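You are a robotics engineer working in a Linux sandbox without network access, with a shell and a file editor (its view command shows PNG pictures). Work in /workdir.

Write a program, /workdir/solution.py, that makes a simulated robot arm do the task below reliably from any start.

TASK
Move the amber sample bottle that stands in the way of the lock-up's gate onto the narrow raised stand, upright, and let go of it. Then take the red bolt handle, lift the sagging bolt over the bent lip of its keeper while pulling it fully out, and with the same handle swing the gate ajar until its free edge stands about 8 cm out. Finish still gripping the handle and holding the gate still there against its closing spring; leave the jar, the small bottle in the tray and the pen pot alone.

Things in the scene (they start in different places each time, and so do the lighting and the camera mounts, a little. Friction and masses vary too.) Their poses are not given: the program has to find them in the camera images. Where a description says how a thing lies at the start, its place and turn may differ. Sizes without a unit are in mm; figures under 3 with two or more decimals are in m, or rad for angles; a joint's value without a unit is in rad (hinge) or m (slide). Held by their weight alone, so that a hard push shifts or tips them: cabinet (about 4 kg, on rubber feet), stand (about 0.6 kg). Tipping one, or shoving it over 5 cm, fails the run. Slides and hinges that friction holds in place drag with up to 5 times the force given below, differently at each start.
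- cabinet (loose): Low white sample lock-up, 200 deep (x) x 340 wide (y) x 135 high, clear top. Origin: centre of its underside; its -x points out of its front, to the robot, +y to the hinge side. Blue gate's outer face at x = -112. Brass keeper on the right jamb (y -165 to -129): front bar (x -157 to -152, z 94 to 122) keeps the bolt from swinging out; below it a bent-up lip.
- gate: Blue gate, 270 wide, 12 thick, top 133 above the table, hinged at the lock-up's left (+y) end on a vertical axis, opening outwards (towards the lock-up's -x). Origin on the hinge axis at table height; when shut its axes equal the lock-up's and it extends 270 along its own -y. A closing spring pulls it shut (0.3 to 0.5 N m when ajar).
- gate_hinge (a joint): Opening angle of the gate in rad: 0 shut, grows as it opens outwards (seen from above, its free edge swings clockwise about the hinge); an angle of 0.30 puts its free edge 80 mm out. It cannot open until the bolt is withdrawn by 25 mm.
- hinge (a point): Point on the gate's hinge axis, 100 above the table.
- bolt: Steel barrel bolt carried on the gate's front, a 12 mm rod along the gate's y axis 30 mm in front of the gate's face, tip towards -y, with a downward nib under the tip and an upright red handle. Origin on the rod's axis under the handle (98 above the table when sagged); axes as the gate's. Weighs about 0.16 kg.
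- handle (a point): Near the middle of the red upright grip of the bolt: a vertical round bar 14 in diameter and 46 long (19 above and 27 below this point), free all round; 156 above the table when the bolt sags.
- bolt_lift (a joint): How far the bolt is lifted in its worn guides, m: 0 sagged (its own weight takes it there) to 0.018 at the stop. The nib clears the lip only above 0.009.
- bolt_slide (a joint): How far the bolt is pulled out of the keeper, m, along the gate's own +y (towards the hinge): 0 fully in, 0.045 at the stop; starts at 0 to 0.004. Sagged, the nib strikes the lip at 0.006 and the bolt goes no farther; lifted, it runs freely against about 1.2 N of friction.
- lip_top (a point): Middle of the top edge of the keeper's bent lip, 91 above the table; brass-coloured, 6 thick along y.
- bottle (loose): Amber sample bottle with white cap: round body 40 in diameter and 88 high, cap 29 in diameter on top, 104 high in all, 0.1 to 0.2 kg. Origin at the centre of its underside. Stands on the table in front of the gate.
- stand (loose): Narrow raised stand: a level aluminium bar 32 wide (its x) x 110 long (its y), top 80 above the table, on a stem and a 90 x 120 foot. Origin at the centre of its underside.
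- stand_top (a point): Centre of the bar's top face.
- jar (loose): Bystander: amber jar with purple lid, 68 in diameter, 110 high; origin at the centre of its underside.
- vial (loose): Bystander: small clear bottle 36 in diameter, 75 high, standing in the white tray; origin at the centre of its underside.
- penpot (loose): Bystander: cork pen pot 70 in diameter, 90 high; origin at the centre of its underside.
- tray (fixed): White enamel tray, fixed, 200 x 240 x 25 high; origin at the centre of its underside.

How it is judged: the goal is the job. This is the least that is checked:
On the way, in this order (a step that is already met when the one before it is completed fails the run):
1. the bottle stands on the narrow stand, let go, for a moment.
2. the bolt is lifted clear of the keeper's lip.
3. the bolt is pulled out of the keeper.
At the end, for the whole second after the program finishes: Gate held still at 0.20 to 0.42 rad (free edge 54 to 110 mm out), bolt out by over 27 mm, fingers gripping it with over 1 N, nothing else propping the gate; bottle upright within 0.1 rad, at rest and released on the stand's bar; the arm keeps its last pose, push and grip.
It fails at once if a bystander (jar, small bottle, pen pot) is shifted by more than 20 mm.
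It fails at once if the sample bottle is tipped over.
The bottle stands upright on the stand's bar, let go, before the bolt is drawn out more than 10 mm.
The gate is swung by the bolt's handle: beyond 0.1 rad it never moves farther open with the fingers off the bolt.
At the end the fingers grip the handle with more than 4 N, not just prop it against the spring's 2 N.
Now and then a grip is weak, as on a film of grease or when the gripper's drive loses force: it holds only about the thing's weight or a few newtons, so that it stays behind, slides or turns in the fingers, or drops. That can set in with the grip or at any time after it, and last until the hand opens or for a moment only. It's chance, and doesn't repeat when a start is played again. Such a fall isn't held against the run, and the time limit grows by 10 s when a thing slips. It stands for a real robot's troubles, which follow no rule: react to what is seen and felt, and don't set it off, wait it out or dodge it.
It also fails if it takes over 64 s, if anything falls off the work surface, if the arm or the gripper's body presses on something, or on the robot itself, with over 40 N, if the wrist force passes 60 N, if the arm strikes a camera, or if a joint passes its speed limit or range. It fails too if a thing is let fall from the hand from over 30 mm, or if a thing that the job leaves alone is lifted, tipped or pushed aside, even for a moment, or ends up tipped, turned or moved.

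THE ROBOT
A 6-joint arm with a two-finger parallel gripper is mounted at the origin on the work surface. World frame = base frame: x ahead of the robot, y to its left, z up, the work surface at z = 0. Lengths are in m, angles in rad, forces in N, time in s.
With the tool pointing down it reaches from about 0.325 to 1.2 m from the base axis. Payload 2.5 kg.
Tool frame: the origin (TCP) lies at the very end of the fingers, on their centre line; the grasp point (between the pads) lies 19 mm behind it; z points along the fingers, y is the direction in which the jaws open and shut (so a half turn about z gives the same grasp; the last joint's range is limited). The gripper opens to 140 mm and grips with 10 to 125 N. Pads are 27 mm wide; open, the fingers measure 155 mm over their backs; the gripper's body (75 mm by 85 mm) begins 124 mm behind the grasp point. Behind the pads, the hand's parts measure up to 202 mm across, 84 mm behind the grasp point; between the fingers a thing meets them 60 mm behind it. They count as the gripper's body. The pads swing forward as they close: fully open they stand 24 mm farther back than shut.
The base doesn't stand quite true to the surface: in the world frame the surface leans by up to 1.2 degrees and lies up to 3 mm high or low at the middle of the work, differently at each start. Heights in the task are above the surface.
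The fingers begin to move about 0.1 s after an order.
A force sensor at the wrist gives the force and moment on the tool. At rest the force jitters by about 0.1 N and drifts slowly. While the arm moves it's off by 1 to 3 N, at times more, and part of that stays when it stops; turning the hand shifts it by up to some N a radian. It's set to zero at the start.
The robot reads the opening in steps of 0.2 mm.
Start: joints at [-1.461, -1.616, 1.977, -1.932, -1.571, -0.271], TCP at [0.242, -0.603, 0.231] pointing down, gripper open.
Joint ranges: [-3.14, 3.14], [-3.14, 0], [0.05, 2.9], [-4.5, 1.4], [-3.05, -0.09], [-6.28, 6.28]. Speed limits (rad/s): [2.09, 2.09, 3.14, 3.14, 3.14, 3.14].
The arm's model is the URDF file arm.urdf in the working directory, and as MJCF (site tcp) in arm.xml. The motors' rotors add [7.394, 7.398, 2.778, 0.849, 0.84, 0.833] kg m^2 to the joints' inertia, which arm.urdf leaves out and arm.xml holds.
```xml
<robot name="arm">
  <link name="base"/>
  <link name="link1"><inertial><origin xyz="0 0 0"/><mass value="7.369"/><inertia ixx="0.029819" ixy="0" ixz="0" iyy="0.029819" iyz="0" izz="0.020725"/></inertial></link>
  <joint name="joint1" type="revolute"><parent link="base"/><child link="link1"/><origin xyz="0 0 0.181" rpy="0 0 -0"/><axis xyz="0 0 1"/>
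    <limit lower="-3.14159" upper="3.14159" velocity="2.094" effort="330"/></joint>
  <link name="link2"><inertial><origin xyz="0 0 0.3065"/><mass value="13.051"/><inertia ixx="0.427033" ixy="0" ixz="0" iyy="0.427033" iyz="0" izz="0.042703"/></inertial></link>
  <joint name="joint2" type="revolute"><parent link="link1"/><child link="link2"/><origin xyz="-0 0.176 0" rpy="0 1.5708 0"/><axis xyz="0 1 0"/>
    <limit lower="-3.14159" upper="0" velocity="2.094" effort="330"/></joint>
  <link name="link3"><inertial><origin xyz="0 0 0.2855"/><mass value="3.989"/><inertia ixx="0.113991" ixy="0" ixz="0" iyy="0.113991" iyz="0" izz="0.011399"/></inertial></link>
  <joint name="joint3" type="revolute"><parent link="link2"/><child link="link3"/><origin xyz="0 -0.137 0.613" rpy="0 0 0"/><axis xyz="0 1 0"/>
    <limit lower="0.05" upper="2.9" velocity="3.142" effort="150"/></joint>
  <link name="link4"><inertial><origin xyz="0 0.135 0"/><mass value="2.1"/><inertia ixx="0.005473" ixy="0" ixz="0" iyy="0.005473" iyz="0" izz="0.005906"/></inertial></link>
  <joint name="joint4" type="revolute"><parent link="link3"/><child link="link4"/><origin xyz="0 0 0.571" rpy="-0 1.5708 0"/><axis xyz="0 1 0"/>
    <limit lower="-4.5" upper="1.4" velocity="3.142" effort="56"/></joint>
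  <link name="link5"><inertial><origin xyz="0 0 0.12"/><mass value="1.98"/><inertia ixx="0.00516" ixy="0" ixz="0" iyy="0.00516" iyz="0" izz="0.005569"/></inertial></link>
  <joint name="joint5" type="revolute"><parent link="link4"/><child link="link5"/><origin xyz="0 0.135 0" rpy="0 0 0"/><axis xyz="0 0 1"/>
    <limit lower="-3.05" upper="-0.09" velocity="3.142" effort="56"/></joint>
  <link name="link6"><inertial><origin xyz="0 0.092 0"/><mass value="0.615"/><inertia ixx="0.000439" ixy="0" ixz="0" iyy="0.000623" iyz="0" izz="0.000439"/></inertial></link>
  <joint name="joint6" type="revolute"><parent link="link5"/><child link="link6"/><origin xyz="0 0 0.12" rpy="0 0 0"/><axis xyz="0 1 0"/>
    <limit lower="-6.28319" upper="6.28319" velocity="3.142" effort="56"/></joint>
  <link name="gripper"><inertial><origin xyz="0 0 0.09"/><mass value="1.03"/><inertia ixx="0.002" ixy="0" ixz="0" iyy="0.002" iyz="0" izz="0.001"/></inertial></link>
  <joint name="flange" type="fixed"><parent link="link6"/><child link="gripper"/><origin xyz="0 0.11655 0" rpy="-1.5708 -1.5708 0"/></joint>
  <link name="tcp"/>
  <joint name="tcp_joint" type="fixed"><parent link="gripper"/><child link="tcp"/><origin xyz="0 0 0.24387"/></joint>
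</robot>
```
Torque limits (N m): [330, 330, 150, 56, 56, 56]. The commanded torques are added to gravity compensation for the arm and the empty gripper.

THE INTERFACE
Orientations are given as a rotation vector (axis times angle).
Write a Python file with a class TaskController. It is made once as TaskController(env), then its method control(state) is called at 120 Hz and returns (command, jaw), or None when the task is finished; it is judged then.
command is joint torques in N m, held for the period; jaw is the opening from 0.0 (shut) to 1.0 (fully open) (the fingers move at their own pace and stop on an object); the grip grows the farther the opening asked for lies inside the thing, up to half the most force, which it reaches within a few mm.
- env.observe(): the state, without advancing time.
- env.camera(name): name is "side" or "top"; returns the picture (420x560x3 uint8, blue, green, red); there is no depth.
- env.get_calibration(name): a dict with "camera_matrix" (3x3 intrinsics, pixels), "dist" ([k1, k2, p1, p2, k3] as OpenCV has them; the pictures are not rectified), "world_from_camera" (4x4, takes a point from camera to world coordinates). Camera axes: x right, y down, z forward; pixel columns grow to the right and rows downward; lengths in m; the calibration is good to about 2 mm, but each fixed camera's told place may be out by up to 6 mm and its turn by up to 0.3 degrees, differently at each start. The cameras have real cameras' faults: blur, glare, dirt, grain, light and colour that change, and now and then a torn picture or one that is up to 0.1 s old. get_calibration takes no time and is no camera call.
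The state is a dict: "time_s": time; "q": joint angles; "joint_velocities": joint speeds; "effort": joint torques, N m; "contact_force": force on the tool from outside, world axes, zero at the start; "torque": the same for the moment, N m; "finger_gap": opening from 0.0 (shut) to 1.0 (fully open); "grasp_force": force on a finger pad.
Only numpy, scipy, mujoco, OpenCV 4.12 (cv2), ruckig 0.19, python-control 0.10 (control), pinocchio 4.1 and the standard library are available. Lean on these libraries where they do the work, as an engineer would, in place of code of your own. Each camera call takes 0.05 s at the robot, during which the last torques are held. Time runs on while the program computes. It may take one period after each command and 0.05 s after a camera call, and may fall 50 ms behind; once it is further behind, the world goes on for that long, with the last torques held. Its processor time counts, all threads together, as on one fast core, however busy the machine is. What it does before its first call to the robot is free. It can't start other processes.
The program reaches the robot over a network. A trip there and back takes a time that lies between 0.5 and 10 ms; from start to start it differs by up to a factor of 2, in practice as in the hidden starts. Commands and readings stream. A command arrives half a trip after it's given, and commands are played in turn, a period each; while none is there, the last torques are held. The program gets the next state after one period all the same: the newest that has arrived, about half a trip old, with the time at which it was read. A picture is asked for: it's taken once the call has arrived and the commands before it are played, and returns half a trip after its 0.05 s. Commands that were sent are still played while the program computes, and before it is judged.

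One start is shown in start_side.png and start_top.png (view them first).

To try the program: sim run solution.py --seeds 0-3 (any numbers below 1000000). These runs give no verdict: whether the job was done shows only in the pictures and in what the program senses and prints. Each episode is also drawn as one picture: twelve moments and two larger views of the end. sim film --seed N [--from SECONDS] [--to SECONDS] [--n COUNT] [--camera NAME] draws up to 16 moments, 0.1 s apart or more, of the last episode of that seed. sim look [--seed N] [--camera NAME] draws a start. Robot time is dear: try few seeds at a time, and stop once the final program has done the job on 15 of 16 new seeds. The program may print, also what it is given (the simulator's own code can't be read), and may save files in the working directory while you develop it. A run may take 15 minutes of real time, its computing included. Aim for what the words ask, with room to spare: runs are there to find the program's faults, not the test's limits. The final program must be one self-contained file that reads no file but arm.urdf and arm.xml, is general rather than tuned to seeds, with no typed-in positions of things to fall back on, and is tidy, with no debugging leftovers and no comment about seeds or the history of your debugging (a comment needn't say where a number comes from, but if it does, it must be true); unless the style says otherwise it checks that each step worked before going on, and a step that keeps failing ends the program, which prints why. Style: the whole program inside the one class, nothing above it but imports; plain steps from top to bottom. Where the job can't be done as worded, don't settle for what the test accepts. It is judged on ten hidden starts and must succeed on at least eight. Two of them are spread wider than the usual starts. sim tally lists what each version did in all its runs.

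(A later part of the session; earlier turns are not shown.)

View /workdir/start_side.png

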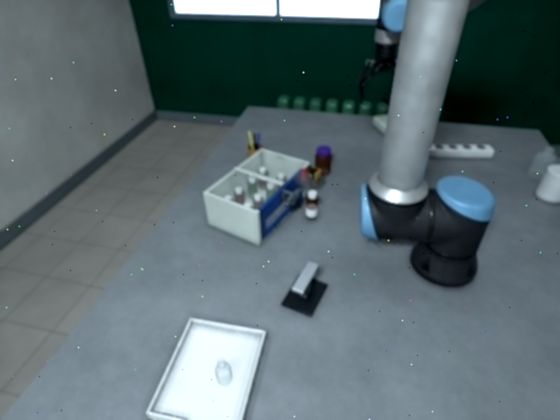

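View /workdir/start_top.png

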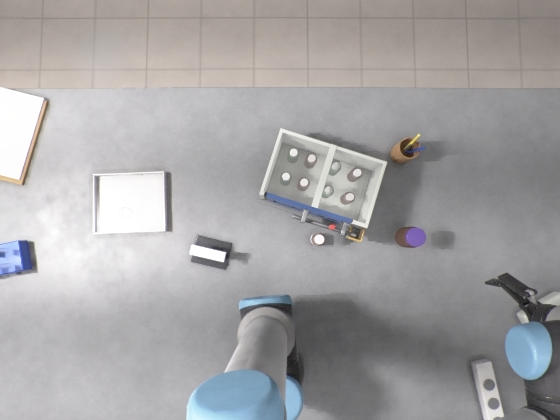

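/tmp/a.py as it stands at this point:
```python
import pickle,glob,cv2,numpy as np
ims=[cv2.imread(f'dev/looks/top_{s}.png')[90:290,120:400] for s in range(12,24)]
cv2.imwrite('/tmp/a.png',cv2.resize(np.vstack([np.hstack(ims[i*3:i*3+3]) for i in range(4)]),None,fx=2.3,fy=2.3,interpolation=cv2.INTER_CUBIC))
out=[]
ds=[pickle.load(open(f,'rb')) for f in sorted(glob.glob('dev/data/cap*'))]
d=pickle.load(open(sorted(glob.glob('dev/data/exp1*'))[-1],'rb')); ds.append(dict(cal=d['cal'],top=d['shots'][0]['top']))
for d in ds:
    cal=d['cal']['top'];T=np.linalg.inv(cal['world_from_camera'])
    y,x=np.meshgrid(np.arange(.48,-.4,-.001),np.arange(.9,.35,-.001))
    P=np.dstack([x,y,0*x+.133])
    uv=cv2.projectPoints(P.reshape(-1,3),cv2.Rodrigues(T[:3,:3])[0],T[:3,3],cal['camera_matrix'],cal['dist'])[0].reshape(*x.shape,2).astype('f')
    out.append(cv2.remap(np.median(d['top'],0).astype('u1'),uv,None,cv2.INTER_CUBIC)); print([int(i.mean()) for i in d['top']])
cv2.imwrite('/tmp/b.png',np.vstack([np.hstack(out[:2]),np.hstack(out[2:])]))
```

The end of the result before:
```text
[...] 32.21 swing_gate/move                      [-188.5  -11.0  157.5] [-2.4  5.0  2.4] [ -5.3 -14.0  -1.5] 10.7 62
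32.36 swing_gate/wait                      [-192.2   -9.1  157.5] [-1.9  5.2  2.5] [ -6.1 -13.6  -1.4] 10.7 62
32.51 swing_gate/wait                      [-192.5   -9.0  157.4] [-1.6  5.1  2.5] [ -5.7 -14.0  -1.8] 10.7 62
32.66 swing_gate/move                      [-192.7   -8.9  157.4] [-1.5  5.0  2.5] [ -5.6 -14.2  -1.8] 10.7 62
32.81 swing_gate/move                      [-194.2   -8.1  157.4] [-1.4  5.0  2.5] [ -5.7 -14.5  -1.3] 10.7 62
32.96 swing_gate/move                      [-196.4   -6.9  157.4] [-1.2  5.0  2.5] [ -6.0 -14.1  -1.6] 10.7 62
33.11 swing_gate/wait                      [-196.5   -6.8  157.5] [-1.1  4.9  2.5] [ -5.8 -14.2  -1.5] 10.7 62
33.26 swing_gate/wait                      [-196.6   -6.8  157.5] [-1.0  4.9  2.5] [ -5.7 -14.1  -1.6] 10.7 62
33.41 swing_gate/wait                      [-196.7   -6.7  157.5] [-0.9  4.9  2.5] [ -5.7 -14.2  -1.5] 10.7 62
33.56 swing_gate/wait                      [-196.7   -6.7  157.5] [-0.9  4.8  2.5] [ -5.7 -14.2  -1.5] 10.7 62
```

View /workdir/pics/film_5_0.png

```bash
cd /workdir; cat > /tmp/a.py <<'E'
import pickle,glob,cv2,numpy as np,sys
d=pickle.load(open(sorted(glob.glob('dev/data/run*'))[-1],'rb'))
print(d['notes'])
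ims=[s['im'] for s in d['shots']][:4]
cv2.imwrite('/tmp/a.png',cv2.resize(np.vstack([np.hstack(ims[:2]),np.hstack(ims[2:4])]),None,fx=1.7,fy=1.7,interpolation=cv2.INTER_CUBIC))
E
python /tmp/a.py
```

View /tmp/a.png

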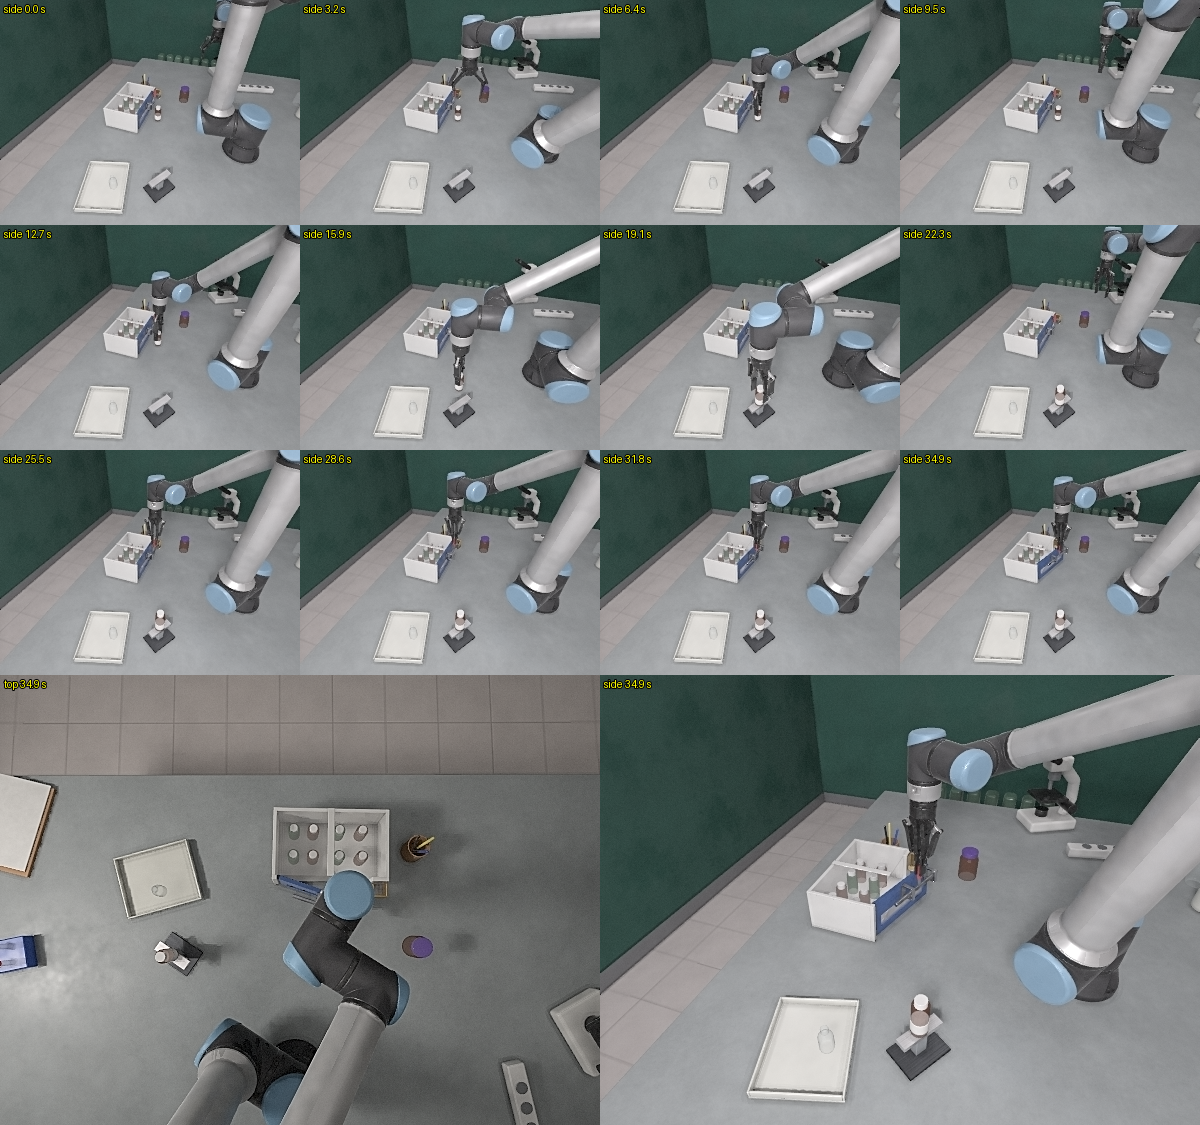

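```text
[(3.4167, 'cap', (array([0.00072, 0.0023 ]), np.float64(0.045380000000000004), np.float32(0.44813886))), (3.4167, 'cabinet', (array([ 0.69527424, -0.11208112, -0.02638   ]), np.float32(0.6045913), np.float32(57.663242))), (3.4167, 'stand', (array([ 0.36618907,  0.36550153, -0.59399633]), np.float32(0.5462136), np.float32(20.081856))), (3.4167, 'bottle', (array([ 0.50756, -0.10394,  0.     ]), np.float32(0.4713437))), (10.5333, 'bottle', (array([0.33450713, 0.34028794, 0.        ]), np.float32(0.01206021))), (10.5333, 'on stand', (array([-0.01214369, -0.03862643]),)), (10.5333, 'bottle', (array([ 0.50681, -0.10505,  0.     ]), np.float32(0.47301492))), (23.0667, 'bottle', (array([0.3682252, 0.3645425, 0.       ]), np.float32(0.20565161))), (23.0667, 'on stand', (array([0.00222411, 0.00034482]),)), (23.0667, 'cabinet', (array([ 0.69533424, -0.11207112, -0.0267    ]), np.float32(0.60794103), np.float32(57.76339))), (23.0667, 'handle', (array([-0.14041107, -0.06759083]), np.float32(0.46576947)))]
```

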